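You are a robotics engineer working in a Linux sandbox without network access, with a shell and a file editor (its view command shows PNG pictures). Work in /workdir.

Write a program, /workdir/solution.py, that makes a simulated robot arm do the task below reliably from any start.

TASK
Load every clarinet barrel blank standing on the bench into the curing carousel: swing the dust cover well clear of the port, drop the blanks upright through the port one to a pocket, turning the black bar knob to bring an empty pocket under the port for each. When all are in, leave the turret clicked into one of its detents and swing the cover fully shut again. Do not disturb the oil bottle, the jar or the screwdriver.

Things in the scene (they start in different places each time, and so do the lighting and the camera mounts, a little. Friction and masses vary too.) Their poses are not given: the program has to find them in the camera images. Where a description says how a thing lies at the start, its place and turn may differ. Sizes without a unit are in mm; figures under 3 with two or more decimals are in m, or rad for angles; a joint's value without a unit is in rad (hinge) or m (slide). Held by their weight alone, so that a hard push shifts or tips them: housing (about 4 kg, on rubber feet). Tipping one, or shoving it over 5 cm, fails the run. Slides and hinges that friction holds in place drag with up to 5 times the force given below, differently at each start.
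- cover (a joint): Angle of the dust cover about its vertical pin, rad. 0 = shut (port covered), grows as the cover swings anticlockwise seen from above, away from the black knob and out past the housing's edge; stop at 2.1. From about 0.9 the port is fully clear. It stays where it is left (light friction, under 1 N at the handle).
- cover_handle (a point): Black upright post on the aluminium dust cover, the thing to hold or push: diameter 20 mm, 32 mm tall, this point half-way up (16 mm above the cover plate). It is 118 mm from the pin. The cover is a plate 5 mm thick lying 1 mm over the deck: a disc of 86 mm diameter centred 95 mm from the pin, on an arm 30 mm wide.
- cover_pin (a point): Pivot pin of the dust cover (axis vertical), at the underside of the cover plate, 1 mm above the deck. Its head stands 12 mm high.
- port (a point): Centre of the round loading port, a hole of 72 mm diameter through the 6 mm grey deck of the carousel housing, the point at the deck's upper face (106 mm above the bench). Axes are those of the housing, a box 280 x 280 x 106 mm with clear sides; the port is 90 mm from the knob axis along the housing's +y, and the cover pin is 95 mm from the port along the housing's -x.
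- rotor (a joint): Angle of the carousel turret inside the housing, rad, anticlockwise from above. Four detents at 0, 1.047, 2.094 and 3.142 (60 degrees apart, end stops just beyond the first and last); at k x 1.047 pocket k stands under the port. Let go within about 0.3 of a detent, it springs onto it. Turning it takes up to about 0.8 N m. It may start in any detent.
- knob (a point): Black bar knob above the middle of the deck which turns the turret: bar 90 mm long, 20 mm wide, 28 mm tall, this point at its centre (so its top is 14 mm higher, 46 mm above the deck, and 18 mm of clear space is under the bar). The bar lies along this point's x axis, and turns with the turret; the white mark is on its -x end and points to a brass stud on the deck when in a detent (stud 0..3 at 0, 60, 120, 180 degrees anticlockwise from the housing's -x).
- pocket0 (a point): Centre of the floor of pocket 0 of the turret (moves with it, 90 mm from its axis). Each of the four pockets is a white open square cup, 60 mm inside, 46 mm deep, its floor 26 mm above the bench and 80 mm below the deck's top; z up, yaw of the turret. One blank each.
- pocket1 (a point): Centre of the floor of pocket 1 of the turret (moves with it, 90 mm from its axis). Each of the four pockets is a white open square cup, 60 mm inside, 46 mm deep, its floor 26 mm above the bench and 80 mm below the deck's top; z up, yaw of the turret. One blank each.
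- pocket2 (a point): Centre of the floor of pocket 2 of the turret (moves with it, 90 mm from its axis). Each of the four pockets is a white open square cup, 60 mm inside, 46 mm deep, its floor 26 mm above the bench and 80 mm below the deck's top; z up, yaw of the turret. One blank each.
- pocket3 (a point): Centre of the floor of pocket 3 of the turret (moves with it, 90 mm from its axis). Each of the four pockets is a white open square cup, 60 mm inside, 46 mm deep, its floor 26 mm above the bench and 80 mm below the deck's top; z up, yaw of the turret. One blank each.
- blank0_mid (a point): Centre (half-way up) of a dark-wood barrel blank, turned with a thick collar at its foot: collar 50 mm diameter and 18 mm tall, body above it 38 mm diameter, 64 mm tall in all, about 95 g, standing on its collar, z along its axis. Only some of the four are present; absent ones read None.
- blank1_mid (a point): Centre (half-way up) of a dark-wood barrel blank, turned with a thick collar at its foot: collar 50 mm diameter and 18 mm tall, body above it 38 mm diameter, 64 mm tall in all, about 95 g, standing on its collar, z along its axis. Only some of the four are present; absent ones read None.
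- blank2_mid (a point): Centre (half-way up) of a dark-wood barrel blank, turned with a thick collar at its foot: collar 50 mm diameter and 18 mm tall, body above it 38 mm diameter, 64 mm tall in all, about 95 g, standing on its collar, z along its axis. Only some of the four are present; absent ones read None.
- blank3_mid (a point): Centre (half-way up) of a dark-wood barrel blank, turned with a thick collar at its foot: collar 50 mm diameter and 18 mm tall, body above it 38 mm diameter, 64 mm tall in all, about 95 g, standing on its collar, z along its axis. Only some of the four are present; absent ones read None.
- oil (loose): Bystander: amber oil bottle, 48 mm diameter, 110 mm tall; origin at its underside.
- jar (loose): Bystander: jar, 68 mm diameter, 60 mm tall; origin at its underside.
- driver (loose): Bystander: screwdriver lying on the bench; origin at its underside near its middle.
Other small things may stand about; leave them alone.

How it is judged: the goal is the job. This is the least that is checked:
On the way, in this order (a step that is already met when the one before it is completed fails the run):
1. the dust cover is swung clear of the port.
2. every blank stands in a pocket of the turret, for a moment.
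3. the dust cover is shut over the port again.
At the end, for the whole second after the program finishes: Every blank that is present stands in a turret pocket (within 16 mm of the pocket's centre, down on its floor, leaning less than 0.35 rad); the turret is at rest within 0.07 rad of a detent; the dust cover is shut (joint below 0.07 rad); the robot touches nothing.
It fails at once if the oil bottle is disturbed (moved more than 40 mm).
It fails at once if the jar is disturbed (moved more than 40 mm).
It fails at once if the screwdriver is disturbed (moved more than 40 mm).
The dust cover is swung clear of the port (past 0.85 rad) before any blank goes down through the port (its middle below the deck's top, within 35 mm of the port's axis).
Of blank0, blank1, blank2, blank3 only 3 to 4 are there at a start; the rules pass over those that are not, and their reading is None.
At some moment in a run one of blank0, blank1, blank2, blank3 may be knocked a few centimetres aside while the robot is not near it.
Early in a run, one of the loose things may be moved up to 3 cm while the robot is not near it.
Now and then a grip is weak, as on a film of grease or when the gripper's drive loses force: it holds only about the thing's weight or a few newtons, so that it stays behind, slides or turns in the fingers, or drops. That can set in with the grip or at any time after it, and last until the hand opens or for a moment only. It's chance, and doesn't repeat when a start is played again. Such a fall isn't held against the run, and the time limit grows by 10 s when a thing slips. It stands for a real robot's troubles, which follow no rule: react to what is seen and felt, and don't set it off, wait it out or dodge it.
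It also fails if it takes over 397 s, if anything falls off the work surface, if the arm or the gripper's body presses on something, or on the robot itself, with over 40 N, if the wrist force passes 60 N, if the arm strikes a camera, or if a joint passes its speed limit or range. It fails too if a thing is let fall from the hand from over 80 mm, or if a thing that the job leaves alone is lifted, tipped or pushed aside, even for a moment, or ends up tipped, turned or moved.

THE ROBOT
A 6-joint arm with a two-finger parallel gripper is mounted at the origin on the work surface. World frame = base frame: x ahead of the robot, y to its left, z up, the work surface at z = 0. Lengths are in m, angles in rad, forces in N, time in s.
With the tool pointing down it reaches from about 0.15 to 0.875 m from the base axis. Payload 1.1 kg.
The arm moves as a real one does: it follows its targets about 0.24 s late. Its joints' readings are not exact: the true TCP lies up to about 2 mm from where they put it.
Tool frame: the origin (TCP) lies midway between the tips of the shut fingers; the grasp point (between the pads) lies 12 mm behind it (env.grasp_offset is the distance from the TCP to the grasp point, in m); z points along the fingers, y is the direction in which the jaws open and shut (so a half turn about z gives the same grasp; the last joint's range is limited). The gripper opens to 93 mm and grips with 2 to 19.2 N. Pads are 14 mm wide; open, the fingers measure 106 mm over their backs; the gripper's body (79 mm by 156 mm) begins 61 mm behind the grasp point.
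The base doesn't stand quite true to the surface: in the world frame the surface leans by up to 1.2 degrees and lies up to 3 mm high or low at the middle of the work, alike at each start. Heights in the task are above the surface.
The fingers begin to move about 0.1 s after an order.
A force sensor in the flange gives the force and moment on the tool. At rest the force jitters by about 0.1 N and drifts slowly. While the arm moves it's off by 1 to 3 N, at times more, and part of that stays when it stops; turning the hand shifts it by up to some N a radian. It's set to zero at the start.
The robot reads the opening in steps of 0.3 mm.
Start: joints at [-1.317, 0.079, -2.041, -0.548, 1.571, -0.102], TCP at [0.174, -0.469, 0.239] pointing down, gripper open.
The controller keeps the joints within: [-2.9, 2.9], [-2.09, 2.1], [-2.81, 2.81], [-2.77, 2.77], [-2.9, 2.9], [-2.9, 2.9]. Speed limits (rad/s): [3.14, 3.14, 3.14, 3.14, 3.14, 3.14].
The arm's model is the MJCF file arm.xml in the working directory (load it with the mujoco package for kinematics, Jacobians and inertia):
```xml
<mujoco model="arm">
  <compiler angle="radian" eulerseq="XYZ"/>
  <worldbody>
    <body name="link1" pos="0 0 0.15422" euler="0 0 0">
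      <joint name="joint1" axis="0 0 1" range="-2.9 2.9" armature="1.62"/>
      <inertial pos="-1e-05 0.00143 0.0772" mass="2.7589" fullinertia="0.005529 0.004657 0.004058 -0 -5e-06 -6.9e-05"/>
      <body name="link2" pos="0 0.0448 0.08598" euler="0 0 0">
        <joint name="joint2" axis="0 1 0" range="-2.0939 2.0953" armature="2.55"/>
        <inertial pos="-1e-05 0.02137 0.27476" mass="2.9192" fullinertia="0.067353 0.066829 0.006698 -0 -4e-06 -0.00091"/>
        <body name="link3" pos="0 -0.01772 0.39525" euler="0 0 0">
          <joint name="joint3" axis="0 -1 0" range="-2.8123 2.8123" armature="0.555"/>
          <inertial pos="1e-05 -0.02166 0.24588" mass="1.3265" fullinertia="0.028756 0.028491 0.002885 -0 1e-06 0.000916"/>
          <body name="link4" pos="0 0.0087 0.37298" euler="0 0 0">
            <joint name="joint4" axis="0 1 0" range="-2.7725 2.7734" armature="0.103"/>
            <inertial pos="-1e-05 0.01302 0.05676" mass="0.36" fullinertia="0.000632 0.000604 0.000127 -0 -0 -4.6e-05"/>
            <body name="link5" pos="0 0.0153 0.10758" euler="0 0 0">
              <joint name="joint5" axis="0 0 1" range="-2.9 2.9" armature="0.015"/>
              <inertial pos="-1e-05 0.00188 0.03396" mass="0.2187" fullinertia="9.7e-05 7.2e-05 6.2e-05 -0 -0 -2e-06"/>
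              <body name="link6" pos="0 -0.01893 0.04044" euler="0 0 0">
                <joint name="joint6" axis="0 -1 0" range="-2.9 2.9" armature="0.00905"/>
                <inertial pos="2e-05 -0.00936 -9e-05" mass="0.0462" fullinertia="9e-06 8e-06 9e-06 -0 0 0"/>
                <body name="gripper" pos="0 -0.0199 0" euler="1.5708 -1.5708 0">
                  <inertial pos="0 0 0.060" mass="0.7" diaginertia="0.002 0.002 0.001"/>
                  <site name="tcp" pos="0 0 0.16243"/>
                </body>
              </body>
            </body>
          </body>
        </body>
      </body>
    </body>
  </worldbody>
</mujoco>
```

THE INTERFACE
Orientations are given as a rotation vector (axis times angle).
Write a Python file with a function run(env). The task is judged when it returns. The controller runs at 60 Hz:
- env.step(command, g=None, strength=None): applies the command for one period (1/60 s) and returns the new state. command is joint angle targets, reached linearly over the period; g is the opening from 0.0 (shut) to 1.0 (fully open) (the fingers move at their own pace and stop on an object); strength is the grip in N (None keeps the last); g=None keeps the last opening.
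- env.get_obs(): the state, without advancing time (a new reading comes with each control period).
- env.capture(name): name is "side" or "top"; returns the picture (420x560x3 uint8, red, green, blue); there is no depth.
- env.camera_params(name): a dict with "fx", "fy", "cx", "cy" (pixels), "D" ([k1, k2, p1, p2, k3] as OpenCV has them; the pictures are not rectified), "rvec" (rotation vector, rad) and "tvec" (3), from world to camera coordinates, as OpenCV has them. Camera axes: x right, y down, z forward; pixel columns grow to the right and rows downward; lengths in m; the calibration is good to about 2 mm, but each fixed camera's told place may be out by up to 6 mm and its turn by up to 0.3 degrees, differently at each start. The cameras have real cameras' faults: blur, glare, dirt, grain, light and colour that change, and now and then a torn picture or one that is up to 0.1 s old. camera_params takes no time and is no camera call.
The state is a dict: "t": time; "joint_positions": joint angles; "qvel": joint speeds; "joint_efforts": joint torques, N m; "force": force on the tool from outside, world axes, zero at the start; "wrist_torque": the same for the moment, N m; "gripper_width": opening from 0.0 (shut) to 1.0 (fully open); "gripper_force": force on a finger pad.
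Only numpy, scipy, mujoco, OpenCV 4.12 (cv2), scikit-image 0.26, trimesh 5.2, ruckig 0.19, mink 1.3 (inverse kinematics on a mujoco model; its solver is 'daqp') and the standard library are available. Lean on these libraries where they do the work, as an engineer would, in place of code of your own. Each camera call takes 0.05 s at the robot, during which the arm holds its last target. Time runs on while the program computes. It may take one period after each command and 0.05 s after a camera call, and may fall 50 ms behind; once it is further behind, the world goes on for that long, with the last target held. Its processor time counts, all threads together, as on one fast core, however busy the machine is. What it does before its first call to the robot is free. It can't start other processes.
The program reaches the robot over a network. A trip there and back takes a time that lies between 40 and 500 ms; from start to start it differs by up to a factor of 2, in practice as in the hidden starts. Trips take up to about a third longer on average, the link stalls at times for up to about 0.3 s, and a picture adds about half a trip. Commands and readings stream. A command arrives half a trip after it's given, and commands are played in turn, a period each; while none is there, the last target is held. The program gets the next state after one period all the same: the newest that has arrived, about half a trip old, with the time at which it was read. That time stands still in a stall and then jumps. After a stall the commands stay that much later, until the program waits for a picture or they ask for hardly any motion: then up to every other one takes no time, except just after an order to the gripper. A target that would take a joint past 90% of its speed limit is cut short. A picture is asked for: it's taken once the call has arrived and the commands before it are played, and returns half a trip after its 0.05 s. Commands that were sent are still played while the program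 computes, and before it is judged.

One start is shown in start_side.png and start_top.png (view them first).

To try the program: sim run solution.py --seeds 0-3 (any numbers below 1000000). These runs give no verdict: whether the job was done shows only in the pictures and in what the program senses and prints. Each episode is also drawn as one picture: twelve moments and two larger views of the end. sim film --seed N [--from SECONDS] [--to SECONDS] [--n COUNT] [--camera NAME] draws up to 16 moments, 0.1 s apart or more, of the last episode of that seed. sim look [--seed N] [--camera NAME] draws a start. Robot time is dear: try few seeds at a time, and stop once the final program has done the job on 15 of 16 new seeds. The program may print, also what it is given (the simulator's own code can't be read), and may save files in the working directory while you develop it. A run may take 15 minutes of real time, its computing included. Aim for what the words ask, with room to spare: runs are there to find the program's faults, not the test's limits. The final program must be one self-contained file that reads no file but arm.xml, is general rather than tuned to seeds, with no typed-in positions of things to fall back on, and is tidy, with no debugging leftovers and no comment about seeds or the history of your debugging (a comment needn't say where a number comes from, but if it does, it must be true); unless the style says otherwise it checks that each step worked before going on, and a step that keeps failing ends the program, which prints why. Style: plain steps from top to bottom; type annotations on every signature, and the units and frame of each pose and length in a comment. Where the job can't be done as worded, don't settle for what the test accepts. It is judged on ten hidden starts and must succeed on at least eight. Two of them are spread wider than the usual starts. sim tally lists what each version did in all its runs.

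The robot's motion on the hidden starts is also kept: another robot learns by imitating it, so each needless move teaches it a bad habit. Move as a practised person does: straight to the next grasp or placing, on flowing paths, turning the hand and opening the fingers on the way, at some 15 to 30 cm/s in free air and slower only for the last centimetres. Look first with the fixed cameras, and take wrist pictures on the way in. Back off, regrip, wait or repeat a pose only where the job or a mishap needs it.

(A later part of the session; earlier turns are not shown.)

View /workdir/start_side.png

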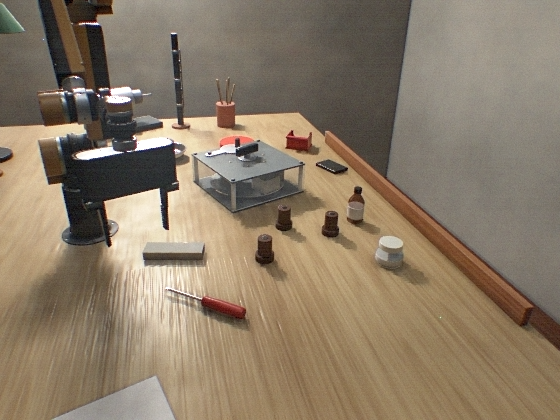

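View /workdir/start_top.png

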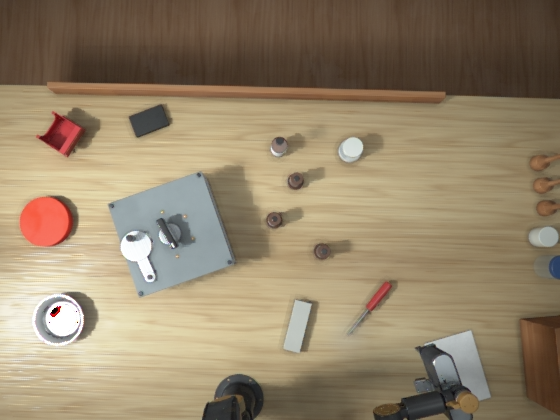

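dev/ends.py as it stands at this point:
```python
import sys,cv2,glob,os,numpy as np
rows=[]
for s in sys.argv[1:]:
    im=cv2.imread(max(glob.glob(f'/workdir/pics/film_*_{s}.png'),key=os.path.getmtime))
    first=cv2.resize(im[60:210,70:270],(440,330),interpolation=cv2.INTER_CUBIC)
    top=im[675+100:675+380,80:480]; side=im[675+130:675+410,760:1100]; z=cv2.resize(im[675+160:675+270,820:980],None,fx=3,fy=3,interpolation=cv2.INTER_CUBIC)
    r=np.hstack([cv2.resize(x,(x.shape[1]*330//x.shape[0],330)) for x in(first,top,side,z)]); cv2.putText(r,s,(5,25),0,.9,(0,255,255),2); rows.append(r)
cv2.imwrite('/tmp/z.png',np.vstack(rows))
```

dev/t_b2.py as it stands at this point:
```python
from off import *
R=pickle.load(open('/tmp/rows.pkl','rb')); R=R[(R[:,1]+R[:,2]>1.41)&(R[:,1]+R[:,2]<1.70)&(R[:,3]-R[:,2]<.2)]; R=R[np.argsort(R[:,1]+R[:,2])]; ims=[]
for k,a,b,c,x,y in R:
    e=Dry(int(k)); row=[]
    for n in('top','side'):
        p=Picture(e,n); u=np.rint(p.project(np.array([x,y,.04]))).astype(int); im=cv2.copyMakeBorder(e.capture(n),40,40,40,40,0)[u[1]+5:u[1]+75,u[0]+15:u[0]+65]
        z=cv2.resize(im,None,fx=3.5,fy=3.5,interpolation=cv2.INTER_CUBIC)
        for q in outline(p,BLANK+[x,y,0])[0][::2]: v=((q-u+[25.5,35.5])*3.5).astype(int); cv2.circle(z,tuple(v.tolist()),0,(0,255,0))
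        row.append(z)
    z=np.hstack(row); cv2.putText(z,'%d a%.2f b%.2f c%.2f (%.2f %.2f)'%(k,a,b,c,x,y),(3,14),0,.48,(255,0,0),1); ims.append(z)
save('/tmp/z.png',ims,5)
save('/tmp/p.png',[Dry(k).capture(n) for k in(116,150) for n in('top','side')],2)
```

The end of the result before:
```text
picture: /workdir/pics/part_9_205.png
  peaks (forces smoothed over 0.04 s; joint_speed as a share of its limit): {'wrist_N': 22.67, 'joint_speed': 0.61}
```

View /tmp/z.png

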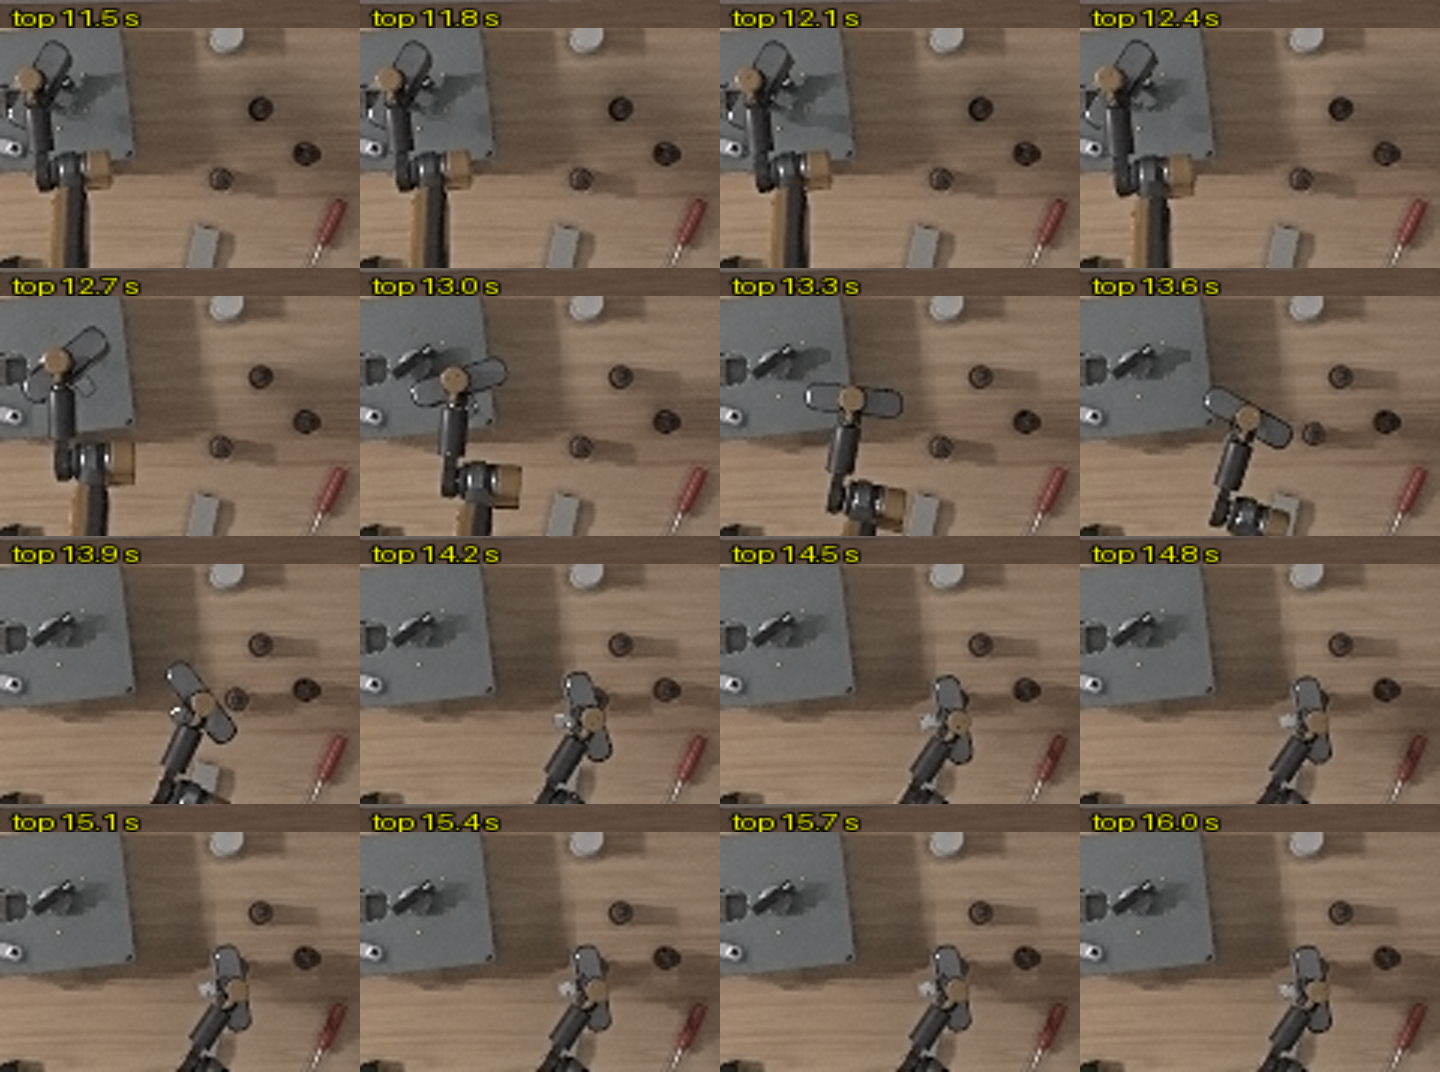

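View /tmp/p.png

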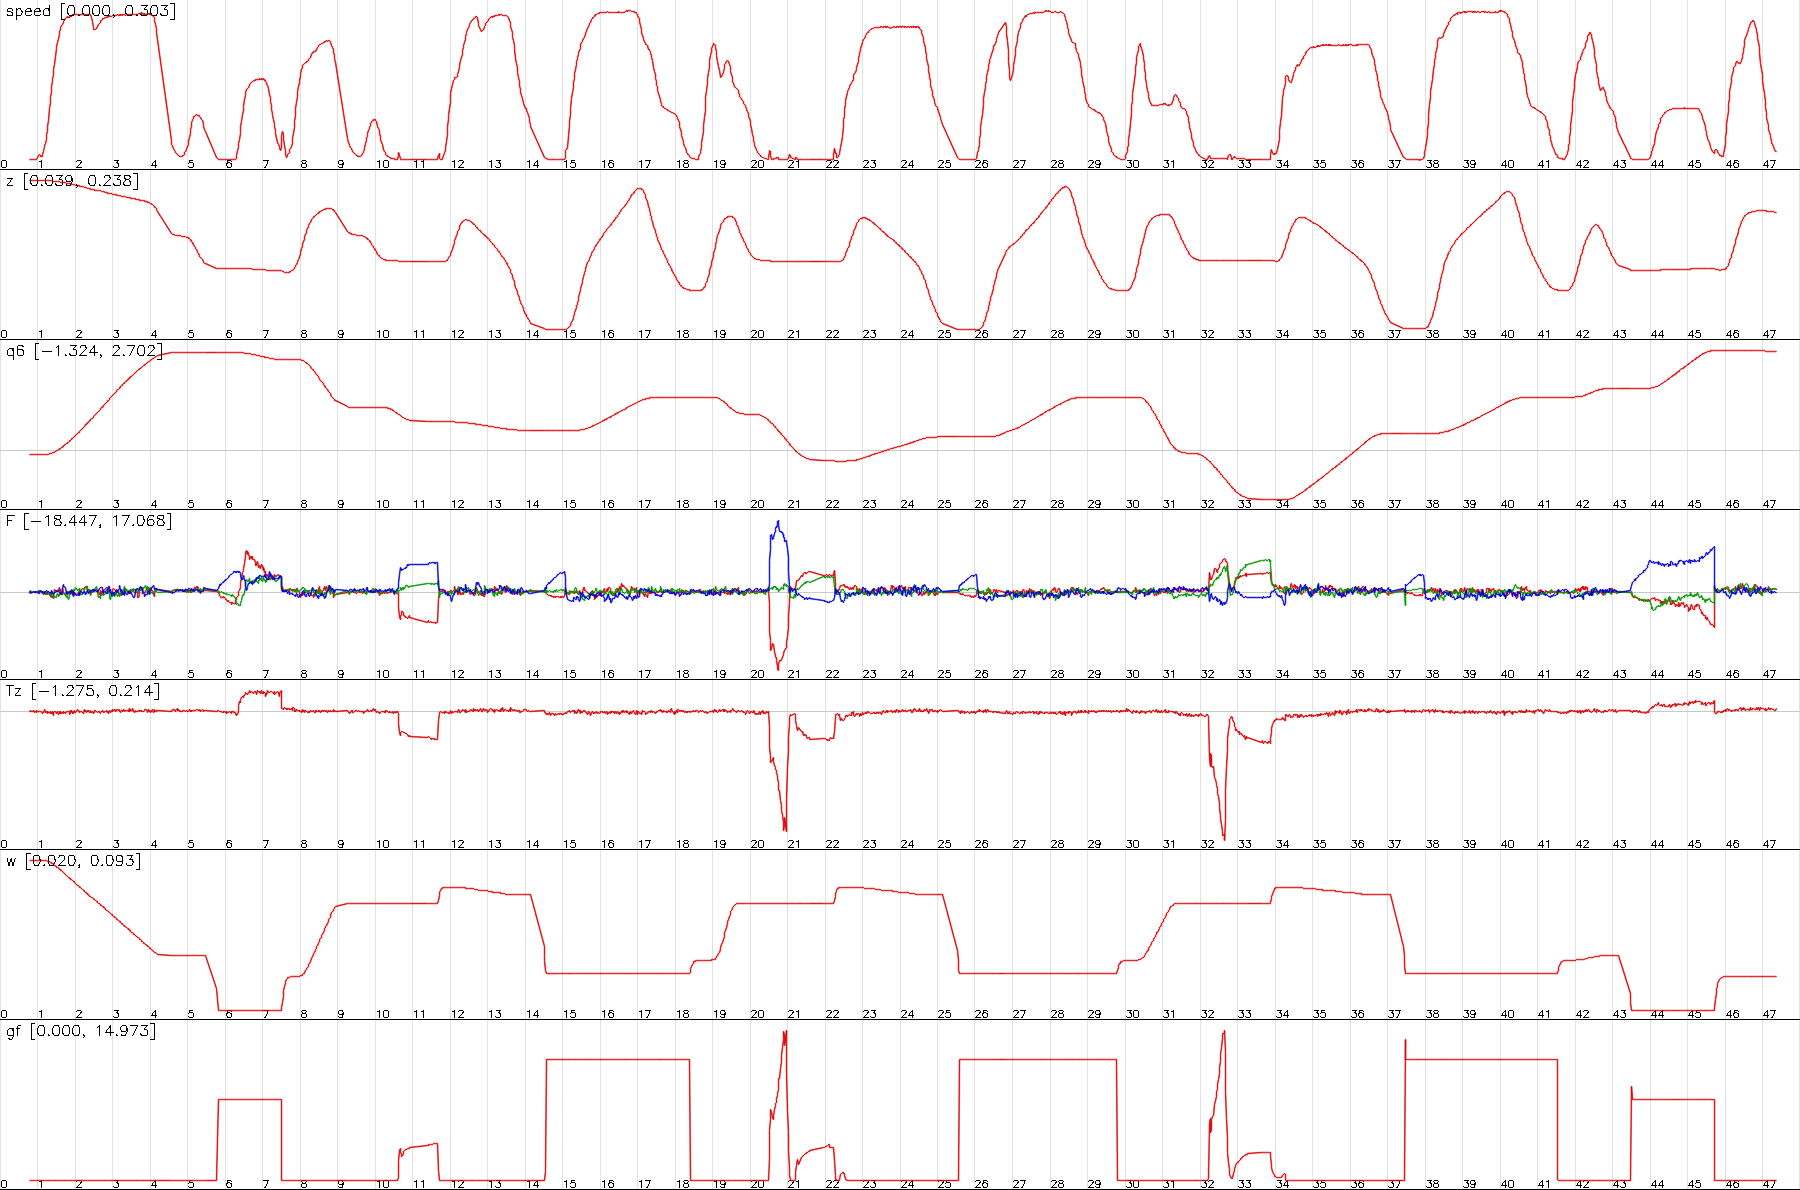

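```bash
cd /workdir && sim run solution.py --seeds 208-211 | grep -v "loaded\|swung\|drawn"; python dev/ends.py 208 209 210 211
```

View /tmp/z.png

```text
seed 208: ran (69.35 s, 0.33 s of it while the program computed)
  peaks (forces smoothed over 0.04 s; joint_speed as a share of its limit): {'wrist_N': 24.1, 'joint_speed': 0.62}
  printed:
      0.0 s  4 blanks; turret at 2.04, cover at 0.20 rad
     39.6 s  the blank slipped out of the fingers
     41.5 s  the blank stands at [ 0.596 -0.312  0.   ]
     67.7 s  cover at 0.015 rad, turret in detent 0, 0 blanks left on the bench
     67.7 s  done
seed 209: ran (66.95 s, 0.23 s of it while the program computed)
  peaks (forces smoothed over 0.04 s; joint_speed as a share of its limit): {'wrist_N': 14.88, 'joint_speed': 0.61}
  printed:
      0.0 s  4 blanks; turret at 2.12, cover at 0.15 rad
      4.7 s  the housing has been moved by 27 mm
     65.2 s  cover at 0.010 rad, turret in detent 0, 0 blanks left on the bench
     65.2 s  done
seed 210: ran (64.44 s, 0.23 s of it while the program computed)
  peaks (forces smoothed over 0.04 s; joint_speed as a share of its limit): {'wrist_N': 20.28, 'joint_speed': 0.62}
  printed:
      0.0 s  4 blanks; turret at 2.32, cover at 0.14 rad
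     62.5 s  cover at 0.030 rad, turret in detent 0, 0 blanks left on the bench
     62.5 s  done
seed 211: ran (47.26 s, 0.27 s of it while the program computed)
  peaks (forces smoothed over 0.04 s; joint_speed as a share of its limit): {'wrist_N': 13.3, 'joint_speed': 0.62}
  printed:
      0.0 s  3 blanks; turret at 3.10, cover at 0.20 rad
     45.6 s  cover at 0.025 rad, turret in detent 1, 0 blanks left on the bench
     45.6 s  done
4 run
```

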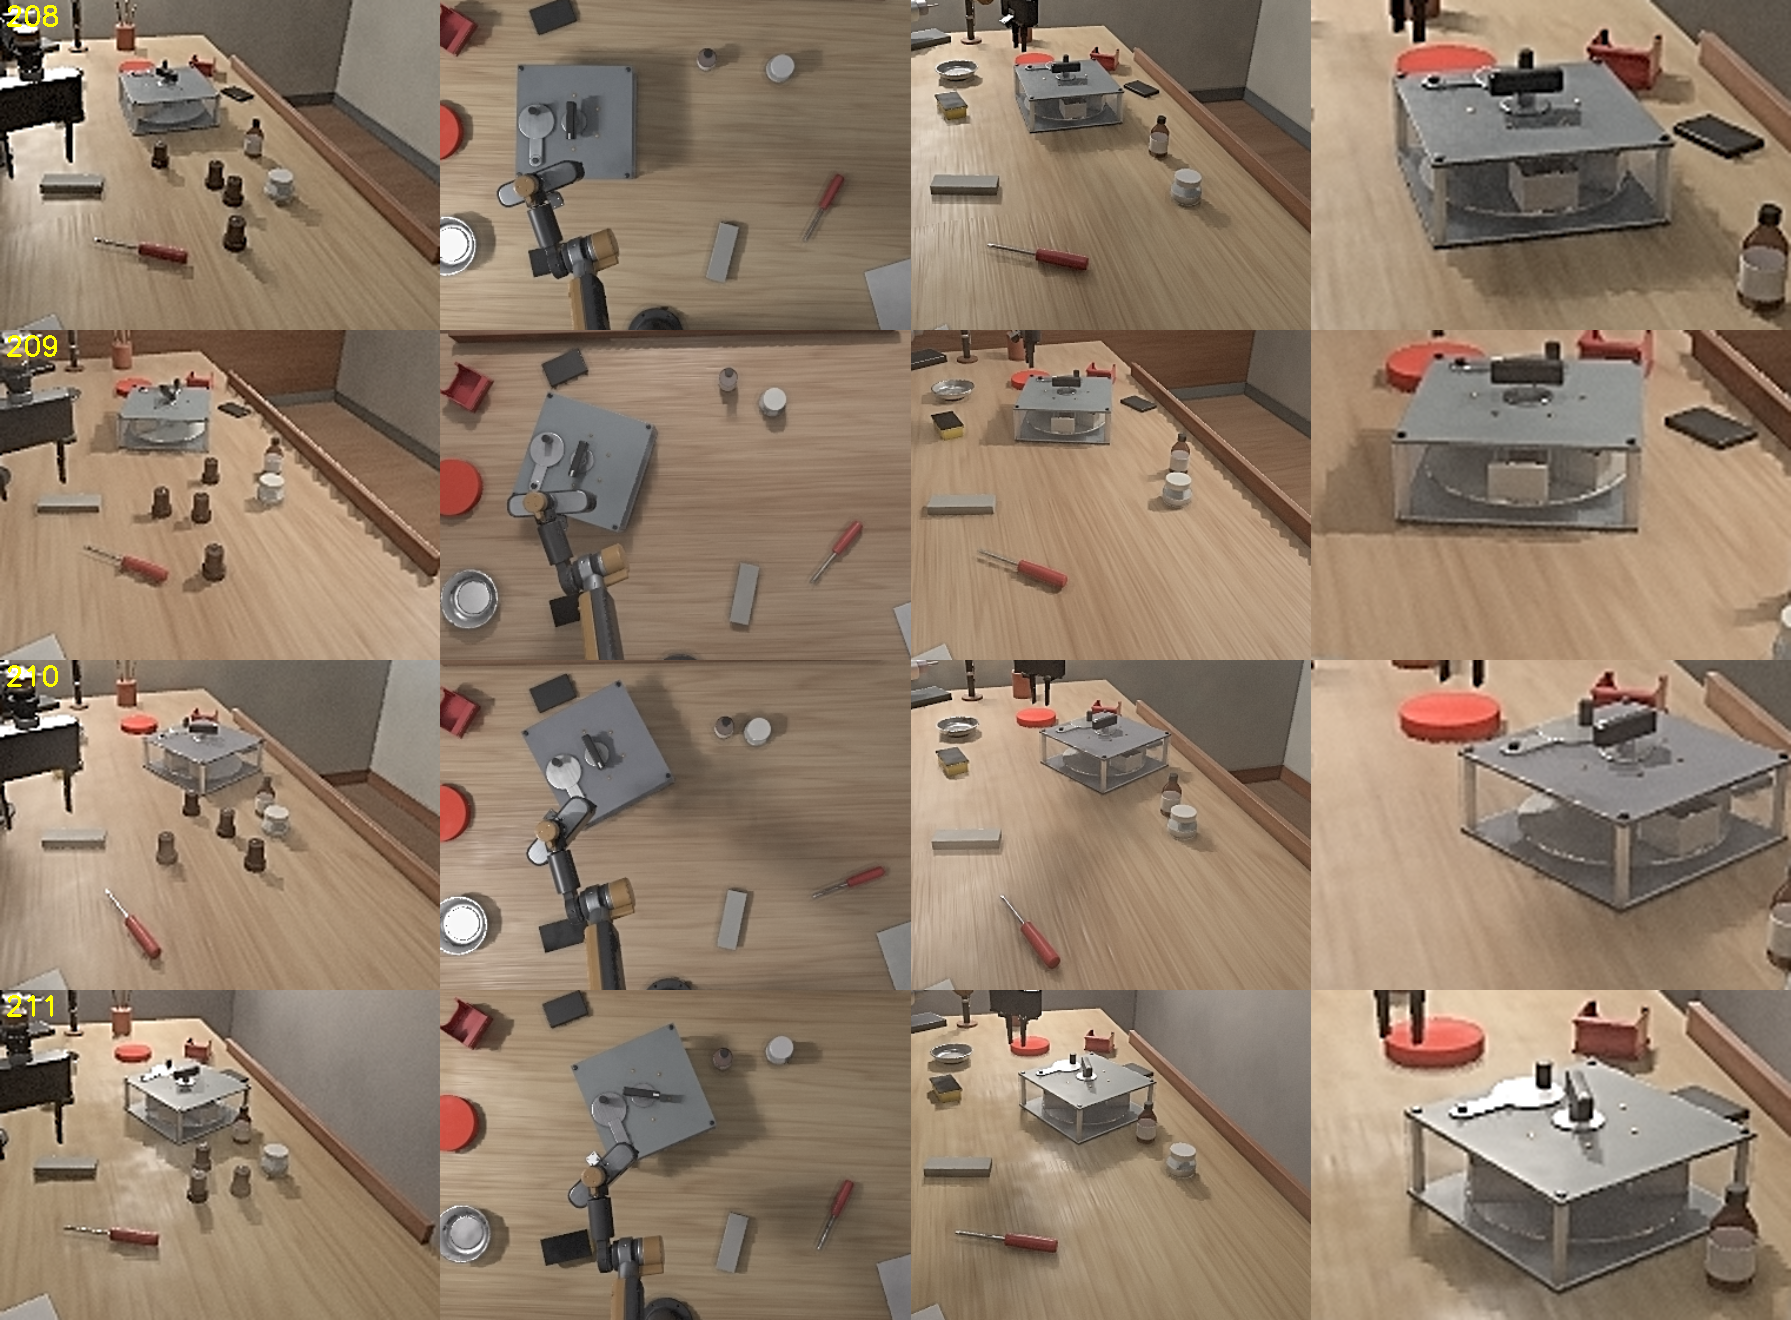

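```bash
cd /workdir && sim run solution.py --seeds 212-215 | grep -v "loaded\|swung\|drawn"; python dev/ends.py 212 213 214 215
```

View /tmp/z.png

```text
seed 212: ran (55.47 s, 0.42 s of it while the program computed)
  peaks (forces smoothed over 0.04 s; joint_speed as a share of its limit): {'wrist_N': 9.71, 'joint_speed': 0.62}
  printed:
      0.0 s  3 blanks; turret at 1.18, cover at 0.05 rad
     15.8 s  the blank slipped out of the fingers
     17.7 s  the blank stands at [ 0.662 -0.089  0.   ]
     53.7 s  cover at 0.010 rad, turret in detent 3, 0 blanks left on the bench
     53.7 s  done
seed 213: ran (50.47 s, 0.28 s of it while the program computed)
  peaks (forces smoothed over 0.04 s; joint_speed as a share of its limit): {'wrist_N': 10.65, 'joint_speed': 0.61}
  printed:
      0.0 s  3 blanks; turret at 1.08, cover at 0.21 rad
     48.6 s  cover at 0.025 rad, turret in detent 3, 0 blanks left on the bench
     48.6 s  done
seed 214: ran (65.22 s, 0.39 s of it while the program computed)
  peaks (forces smoothed over 0.04 s; joint_speed as a share of its limit): {'wrist_N': 9.78, 'joint_speed': 0.61}
  printed:
      0.0 s  4 blanks; turret at 0.06, cover at 0.25 rad
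     25.0 s  the blank was not between the fingers
     27.4 s  the blank stands at [ 0.589 -0.267  0.   ]
     63.5 s  cover at 0.020 rad, turret in detent 3, 0 blanks left on the bench
     63.5 s  done
seed 215: ran (49.23 s, 0.23 s of it while the program computed)
  peaks (forces smoothed over 0.04 s; joint_speed as a share of its limit): {'wrist_N': 17.59, 'joint_speed': 0.62}
  printed:
      0.0 s  3 blanks; turret at 2.26, cover at 0.06 rad
     47.3 s  cover at 0.030 rad, turret in detent 0, 0 blanks left on the bench
     47.3 s  done
4 run
```

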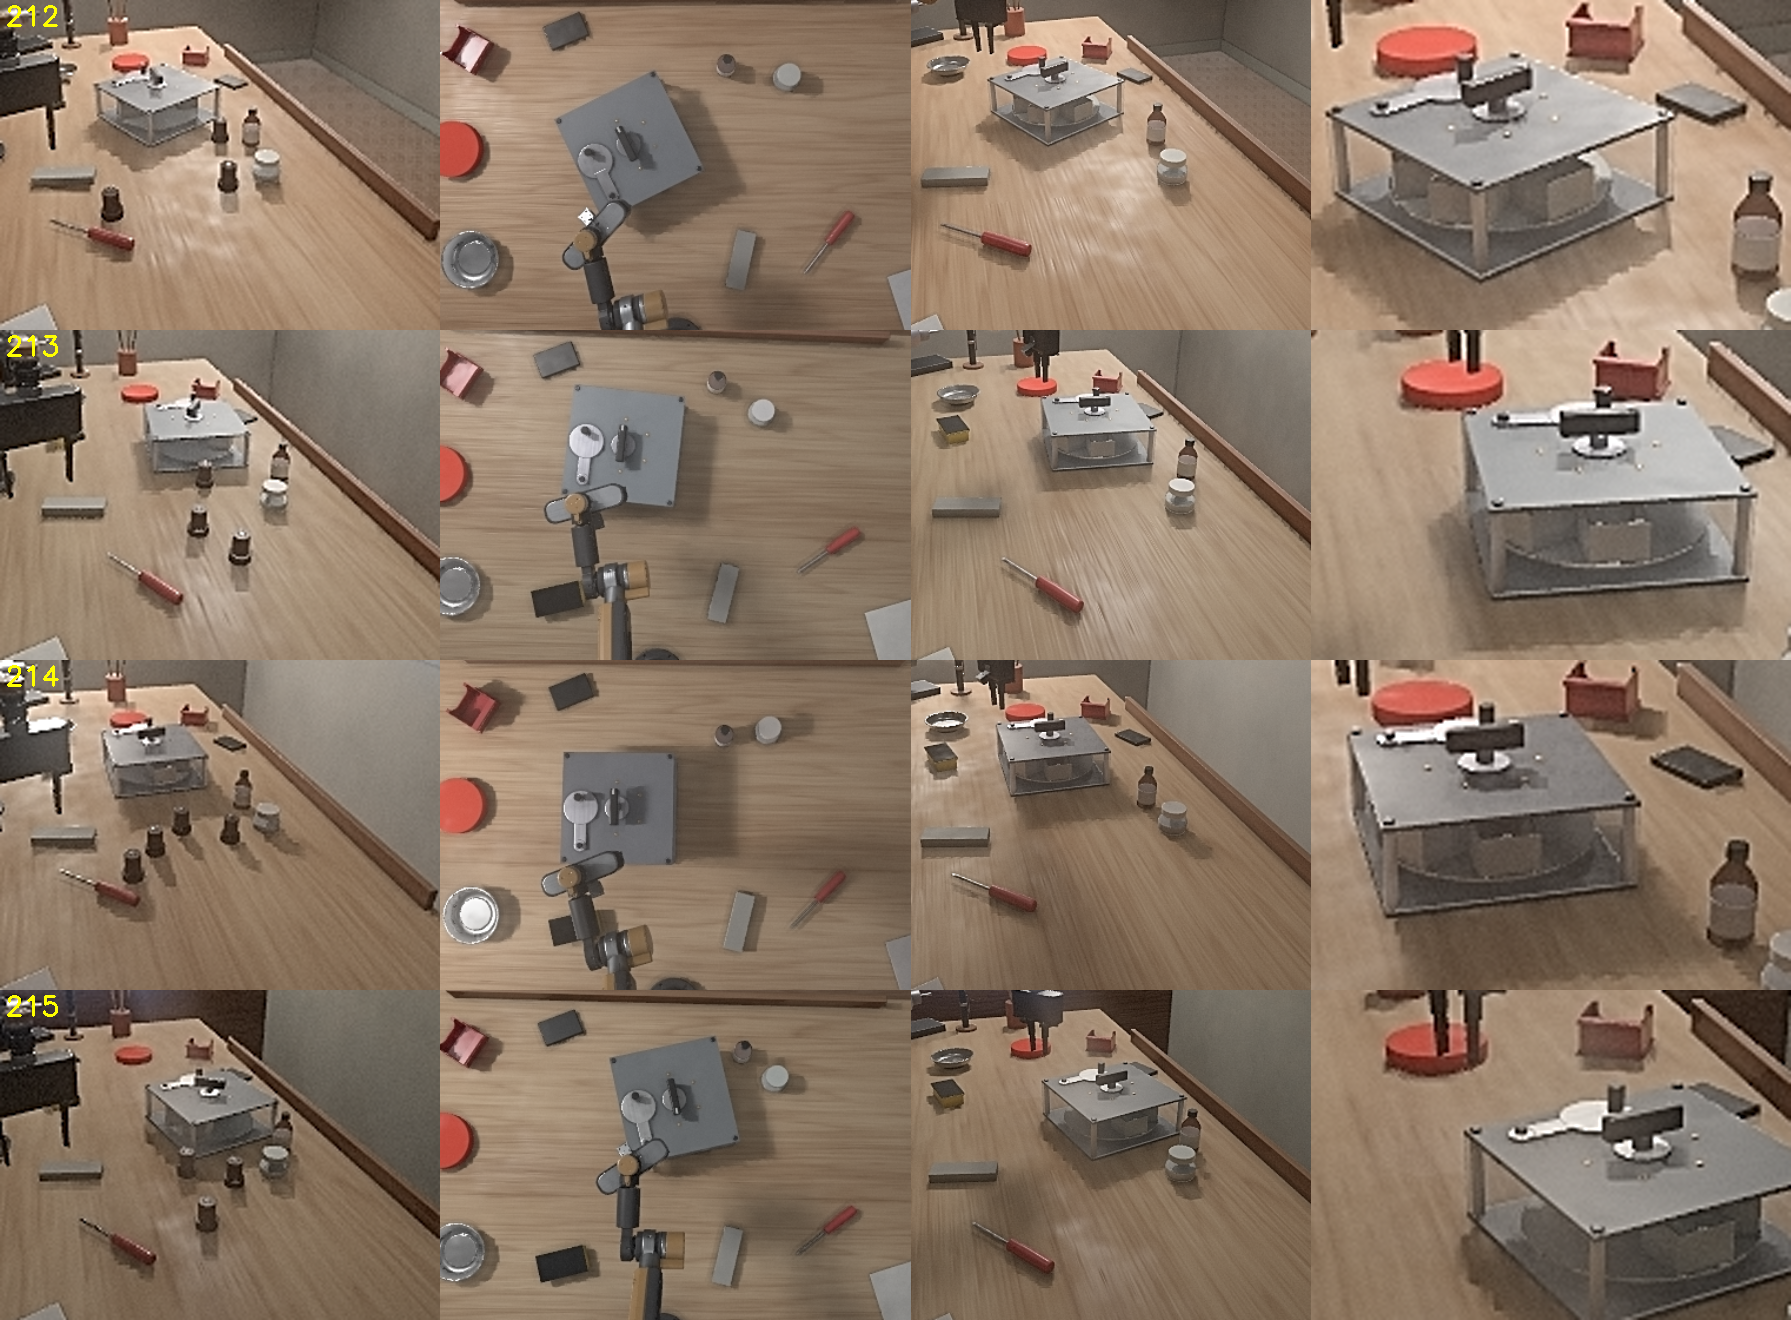

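```bash
cd /workdir && cat > dev/verify.py <<'P'
import subprocess,re,cv2,numpy as np
END={200:49.9,201:49.7,202:60.7,203:47.9,204:62.9,205:55.5,206:47.7,207:60.3,208:67.7,209:65.2,210:62.5,211:45.6,212:53.7,213:48.6,214:63.5,215:47.3}
def film(s,a,b,n):
    o=subprocess.run(f'sim film --seed {s} --from {a} --to {b} --n {n} --camera top',shell=True,capture_output=True,text=True).stdout
    return cv2.imread(re.search(r'/\S+png',o).group())
A=[];D=[]
for s,t in END.items():
    im=film(s,0,t-4.6,2); w=im.shape[1]//2 if im.shape[0]<im.shape[1]/2 else None
    if s==200: print(im.shape)
    h=im.shape[0]; w=h*4//3; a,b=im[:,:w],im[:,w:2*w]; k=w/560
    z=cv2.resize(b[int(160*k):int(260*k),int(125*k):int(225*k)],(300,300),interpolation=cv2.INTER_CUBIC); z=np.clip(z*1.4,0,255).astype(np.uint8); cv2.putText(z,str(s),(3,20),0,.7,(0,255,255),2); A.append(z)
    d=np.clip(cv2.absdiff(a,b).astype(int)*4,0,255).astype(np.uint8)//4*3+a//4; d=cv2.resize(d,(448,336)); cv2.putText(d,str(s),(3,40),0,.7,(0,255,255),2); D.append(d)
cv2.imwrite('/tmp/z.png',np.vstack([np.hstack(A[i:i+4]) for i in range(0,16,4)]))
cv2.imwrite('/tmp/p.png',np.vstack([np.hstack(D[i:i+4]) for i in range(0,16,4)]))
im=film(214,21,25.5,16); T=[im[r*225:(r+1)*225,c*300:(c+1)*300] for r in range(4) for c in range(4)]
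Z=[np.vstack([cv2.resize(t[:14,:120],None,fx=2,fy=2),cv2.resize(t[80:160,100:220],None,fx=2,fy=2,interpolation=cv2.INTER_CUBIC)]) for t in T]
cv2.imwrite('/tmp/q.png',np.vstack([np.hstack(Z[i:i+4]) for i in range(0,16,4)]))
P
python dev/verify.py; md5sum solution.py; sim tally | tail -15; python -m pyflakes solution.py 2>&1 | head; grep -n -i "seed\|debug\|todo\|lambda" solution.py; wc -l solution.py
```

View /tmp/z.png

View /tmp/p.png

View /tmp/q.png

```text
(450, 1200, 3)
e010b84483f81a8478c296c095e9d5b9  solution.py
versions 1-3: 33 runs
version 4, dev/grab.py: 128 runs, on seeds 32-79,103-182; peak wrist force 0 N, highest fall 0 mm, largest shift of a thing to be left alone 0 mm
version 5, dev/try.py: 2 runs, on seeds 2-3; peak wrist force 19 N, highest fall 0 mm, largest shift of a thing to be left alone 0 mm
version 6, dev/try.py: 4 runs, on seeds 3-6; peak wrist force 26 N, highest fall 2 mm, largest shift of a thing to be left alone 0 mm
version 7, dev/try.py: 3 runs, on seeds 7-9; peak wrist force 9 N, highest fall 107 mm, largest shift of a thing to be left alone 0 mm
version 8, dev/try.py: 2 runs, on seeds 10-11; peak wrist force 27 N, highest fall 81 mm, largest shift of a thing to be left alone 0 mm
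version 9, dev/try.py: 2 runs, on seeds 12-13; peak wrist force 16 N, highest fall 16 mm, largest shift of a thing to be left alone 0 mm
version 10, dev/try.py: 3 runs, on seeds 13-15; peak wrist force 16 N, highest fall 15 mm, largest shift of a thing to be left alone 0 mm
version 11, dev/try.py: 3 runs, on seeds 16-18; peak wrist force 42 N, highest fall 95 mm, largest shift of a thing to be left alone 5 mm
version 12, dev/try.py: 1 runs, on seeds 16; peak wrist force 10 N, highest fall 14 mm, largest shift of a thing to be left alone 0 mm
version 13, solution.py: 4 runs, on seeds 100-103; peak wrist force 21 N, highest fall 15 mm, largest shift of a thing to be left alone 22 mm
version 14, dev/try.py: 3 runs, on seeds 116,152,206; peak wrist force 28 N, highest fall 15 mm, largest shift of a thing to be left alone 0 mm
version 15, solution.py as it stands: 16 runs, on seeds 200-215; peak wrist force 25 N, highest fall 16 mm, largest shift of a thing to be left alone 0 mm
1344 solution.py
```

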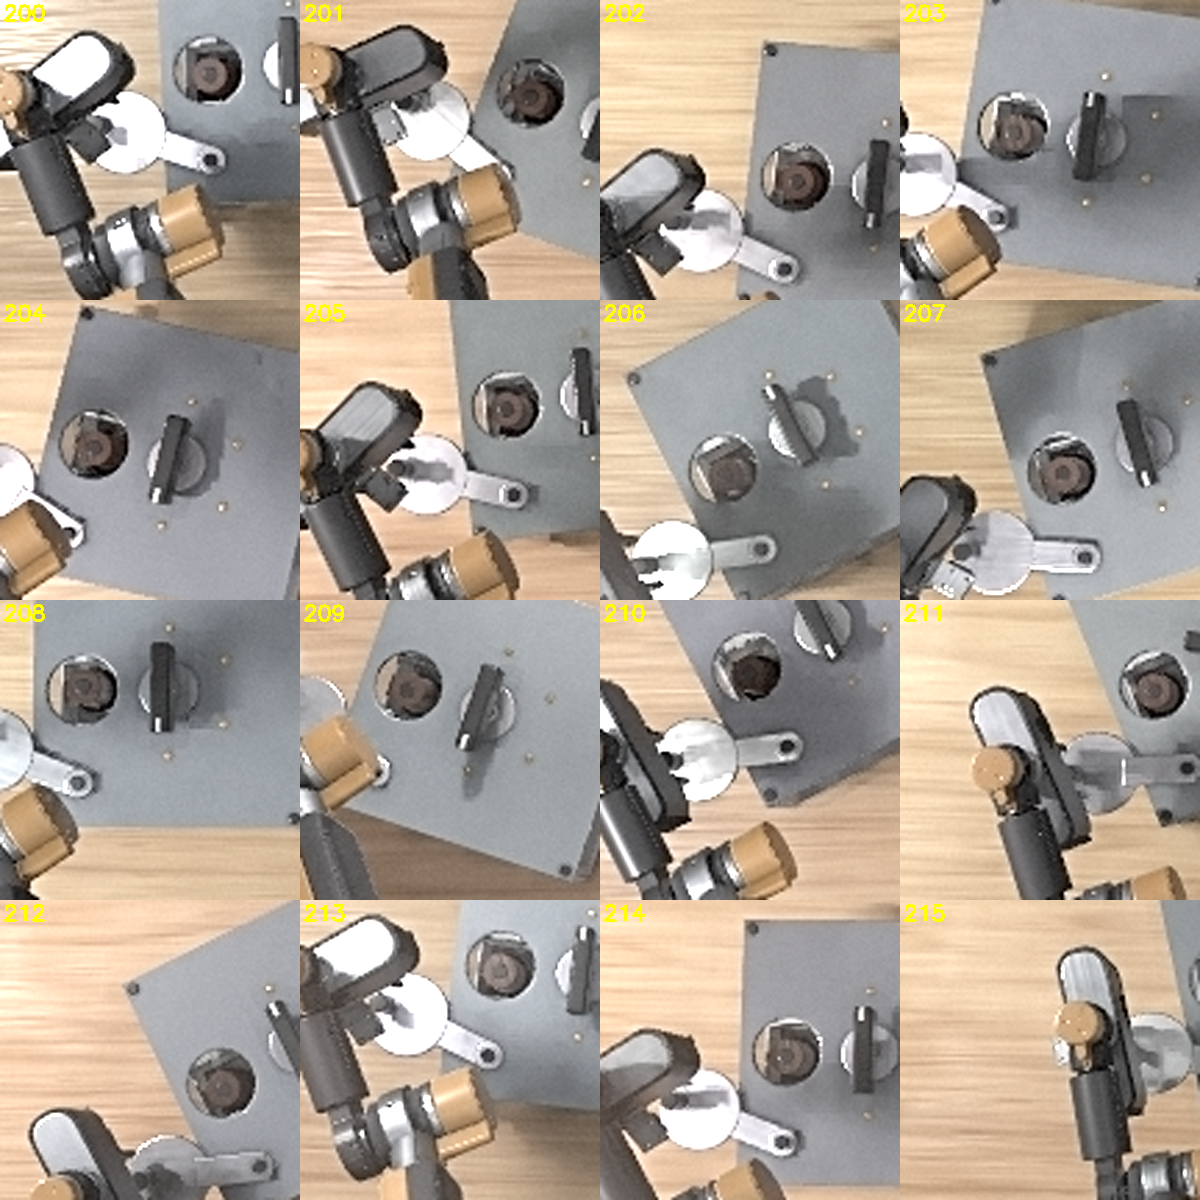

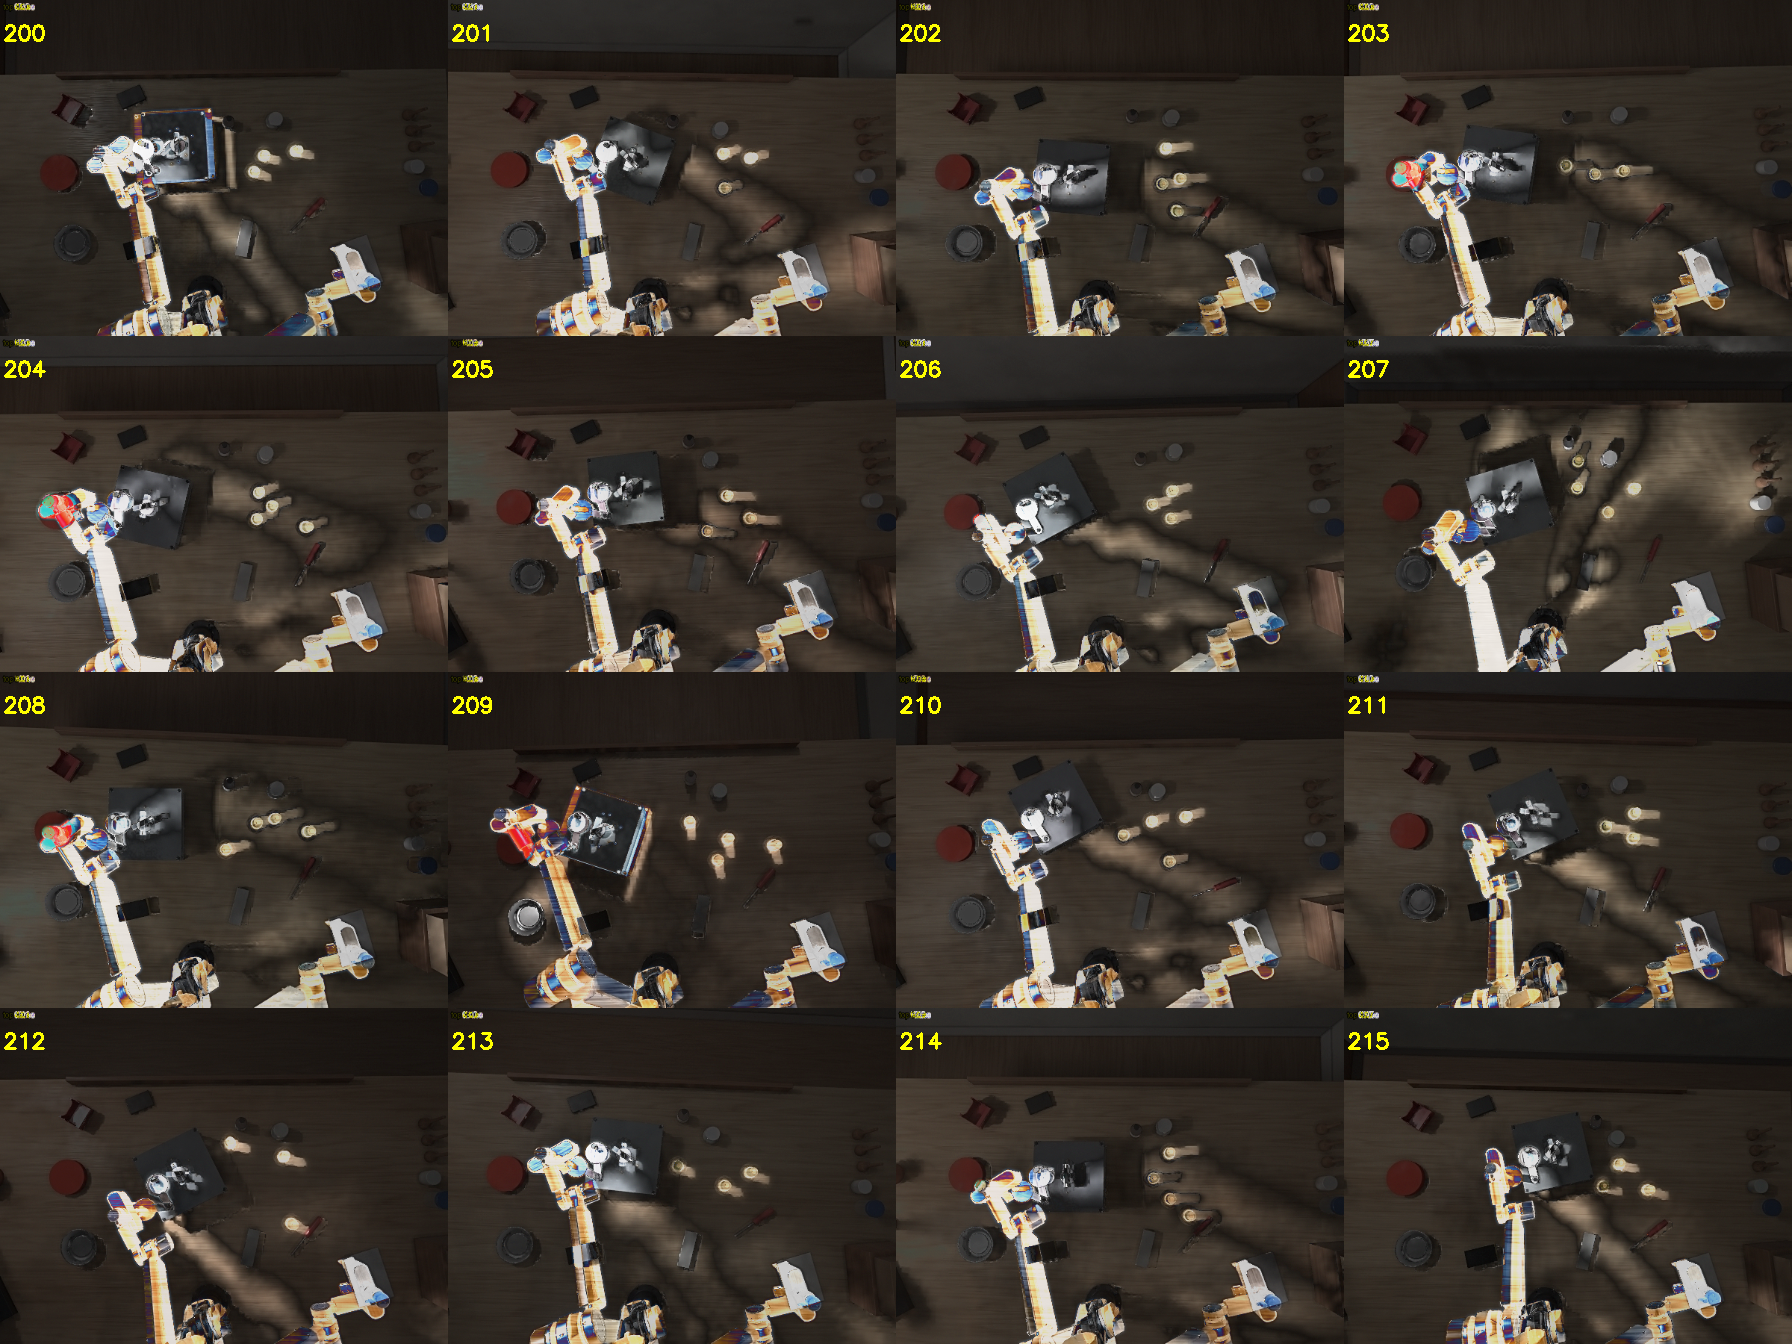

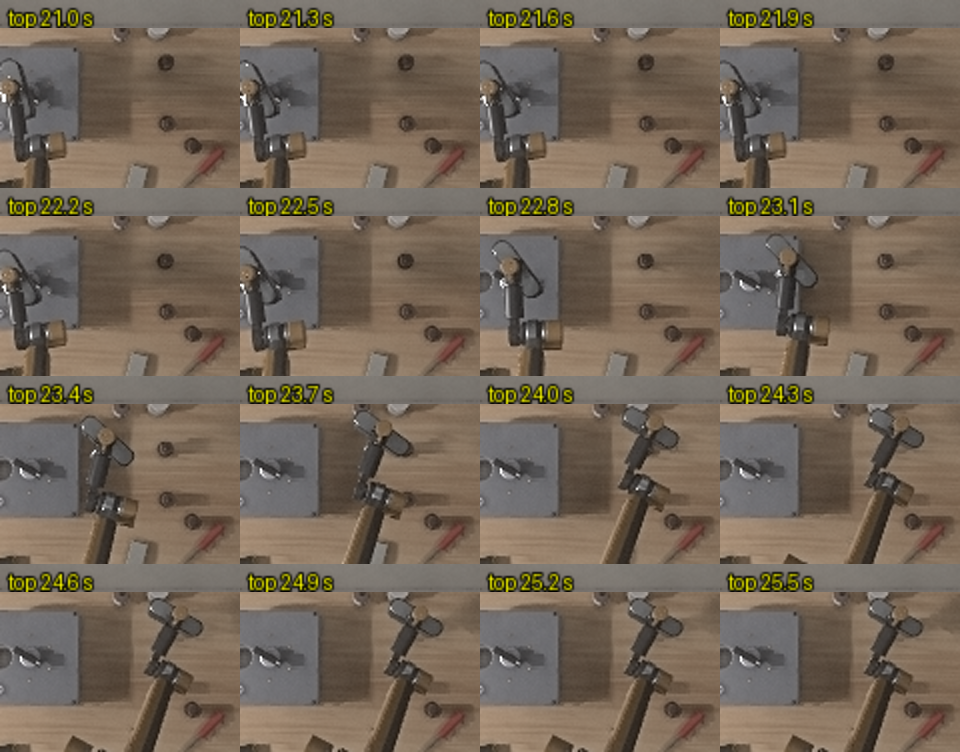

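```bash
cd /workdir && python - <<'P'
import ast,re
src=open('solution.py').read(); t=ast.parse(src)
for n in ast.walk(t):
    if isinstance(n,ast.FunctionDef):
        if n.returns is None or any(a.annotation is None and a.arg!='self' for a in n.args.args): print('unannotated',n.name)
names={n.name for n in ast.walk(t) if isinstance(n,(ast.FunctionDef,ast.ClassDef))}|{x.id for n in t.body if isinstance(n,ast.Assign) for g in n.targets for x in ast.walk(g) if isinstance(x,ast.Name)}|{a.asname or a.name for n in t.body if isinstance(n,(ast.Import,ast.ImportFrom)) for a in n.names}
print('unused:',[n for n in names if len(re.findall(r'\b'+n+r'\b',src))<2]); print(re.findall(r'open\(|from_xml_path\(.*',src))
P
md5sum solution.py
```

```text
unused: ['run']
['from_xml_path("arm.xml")']
e010b84483f81a8478c296c095e9d5b9  solution.py
```

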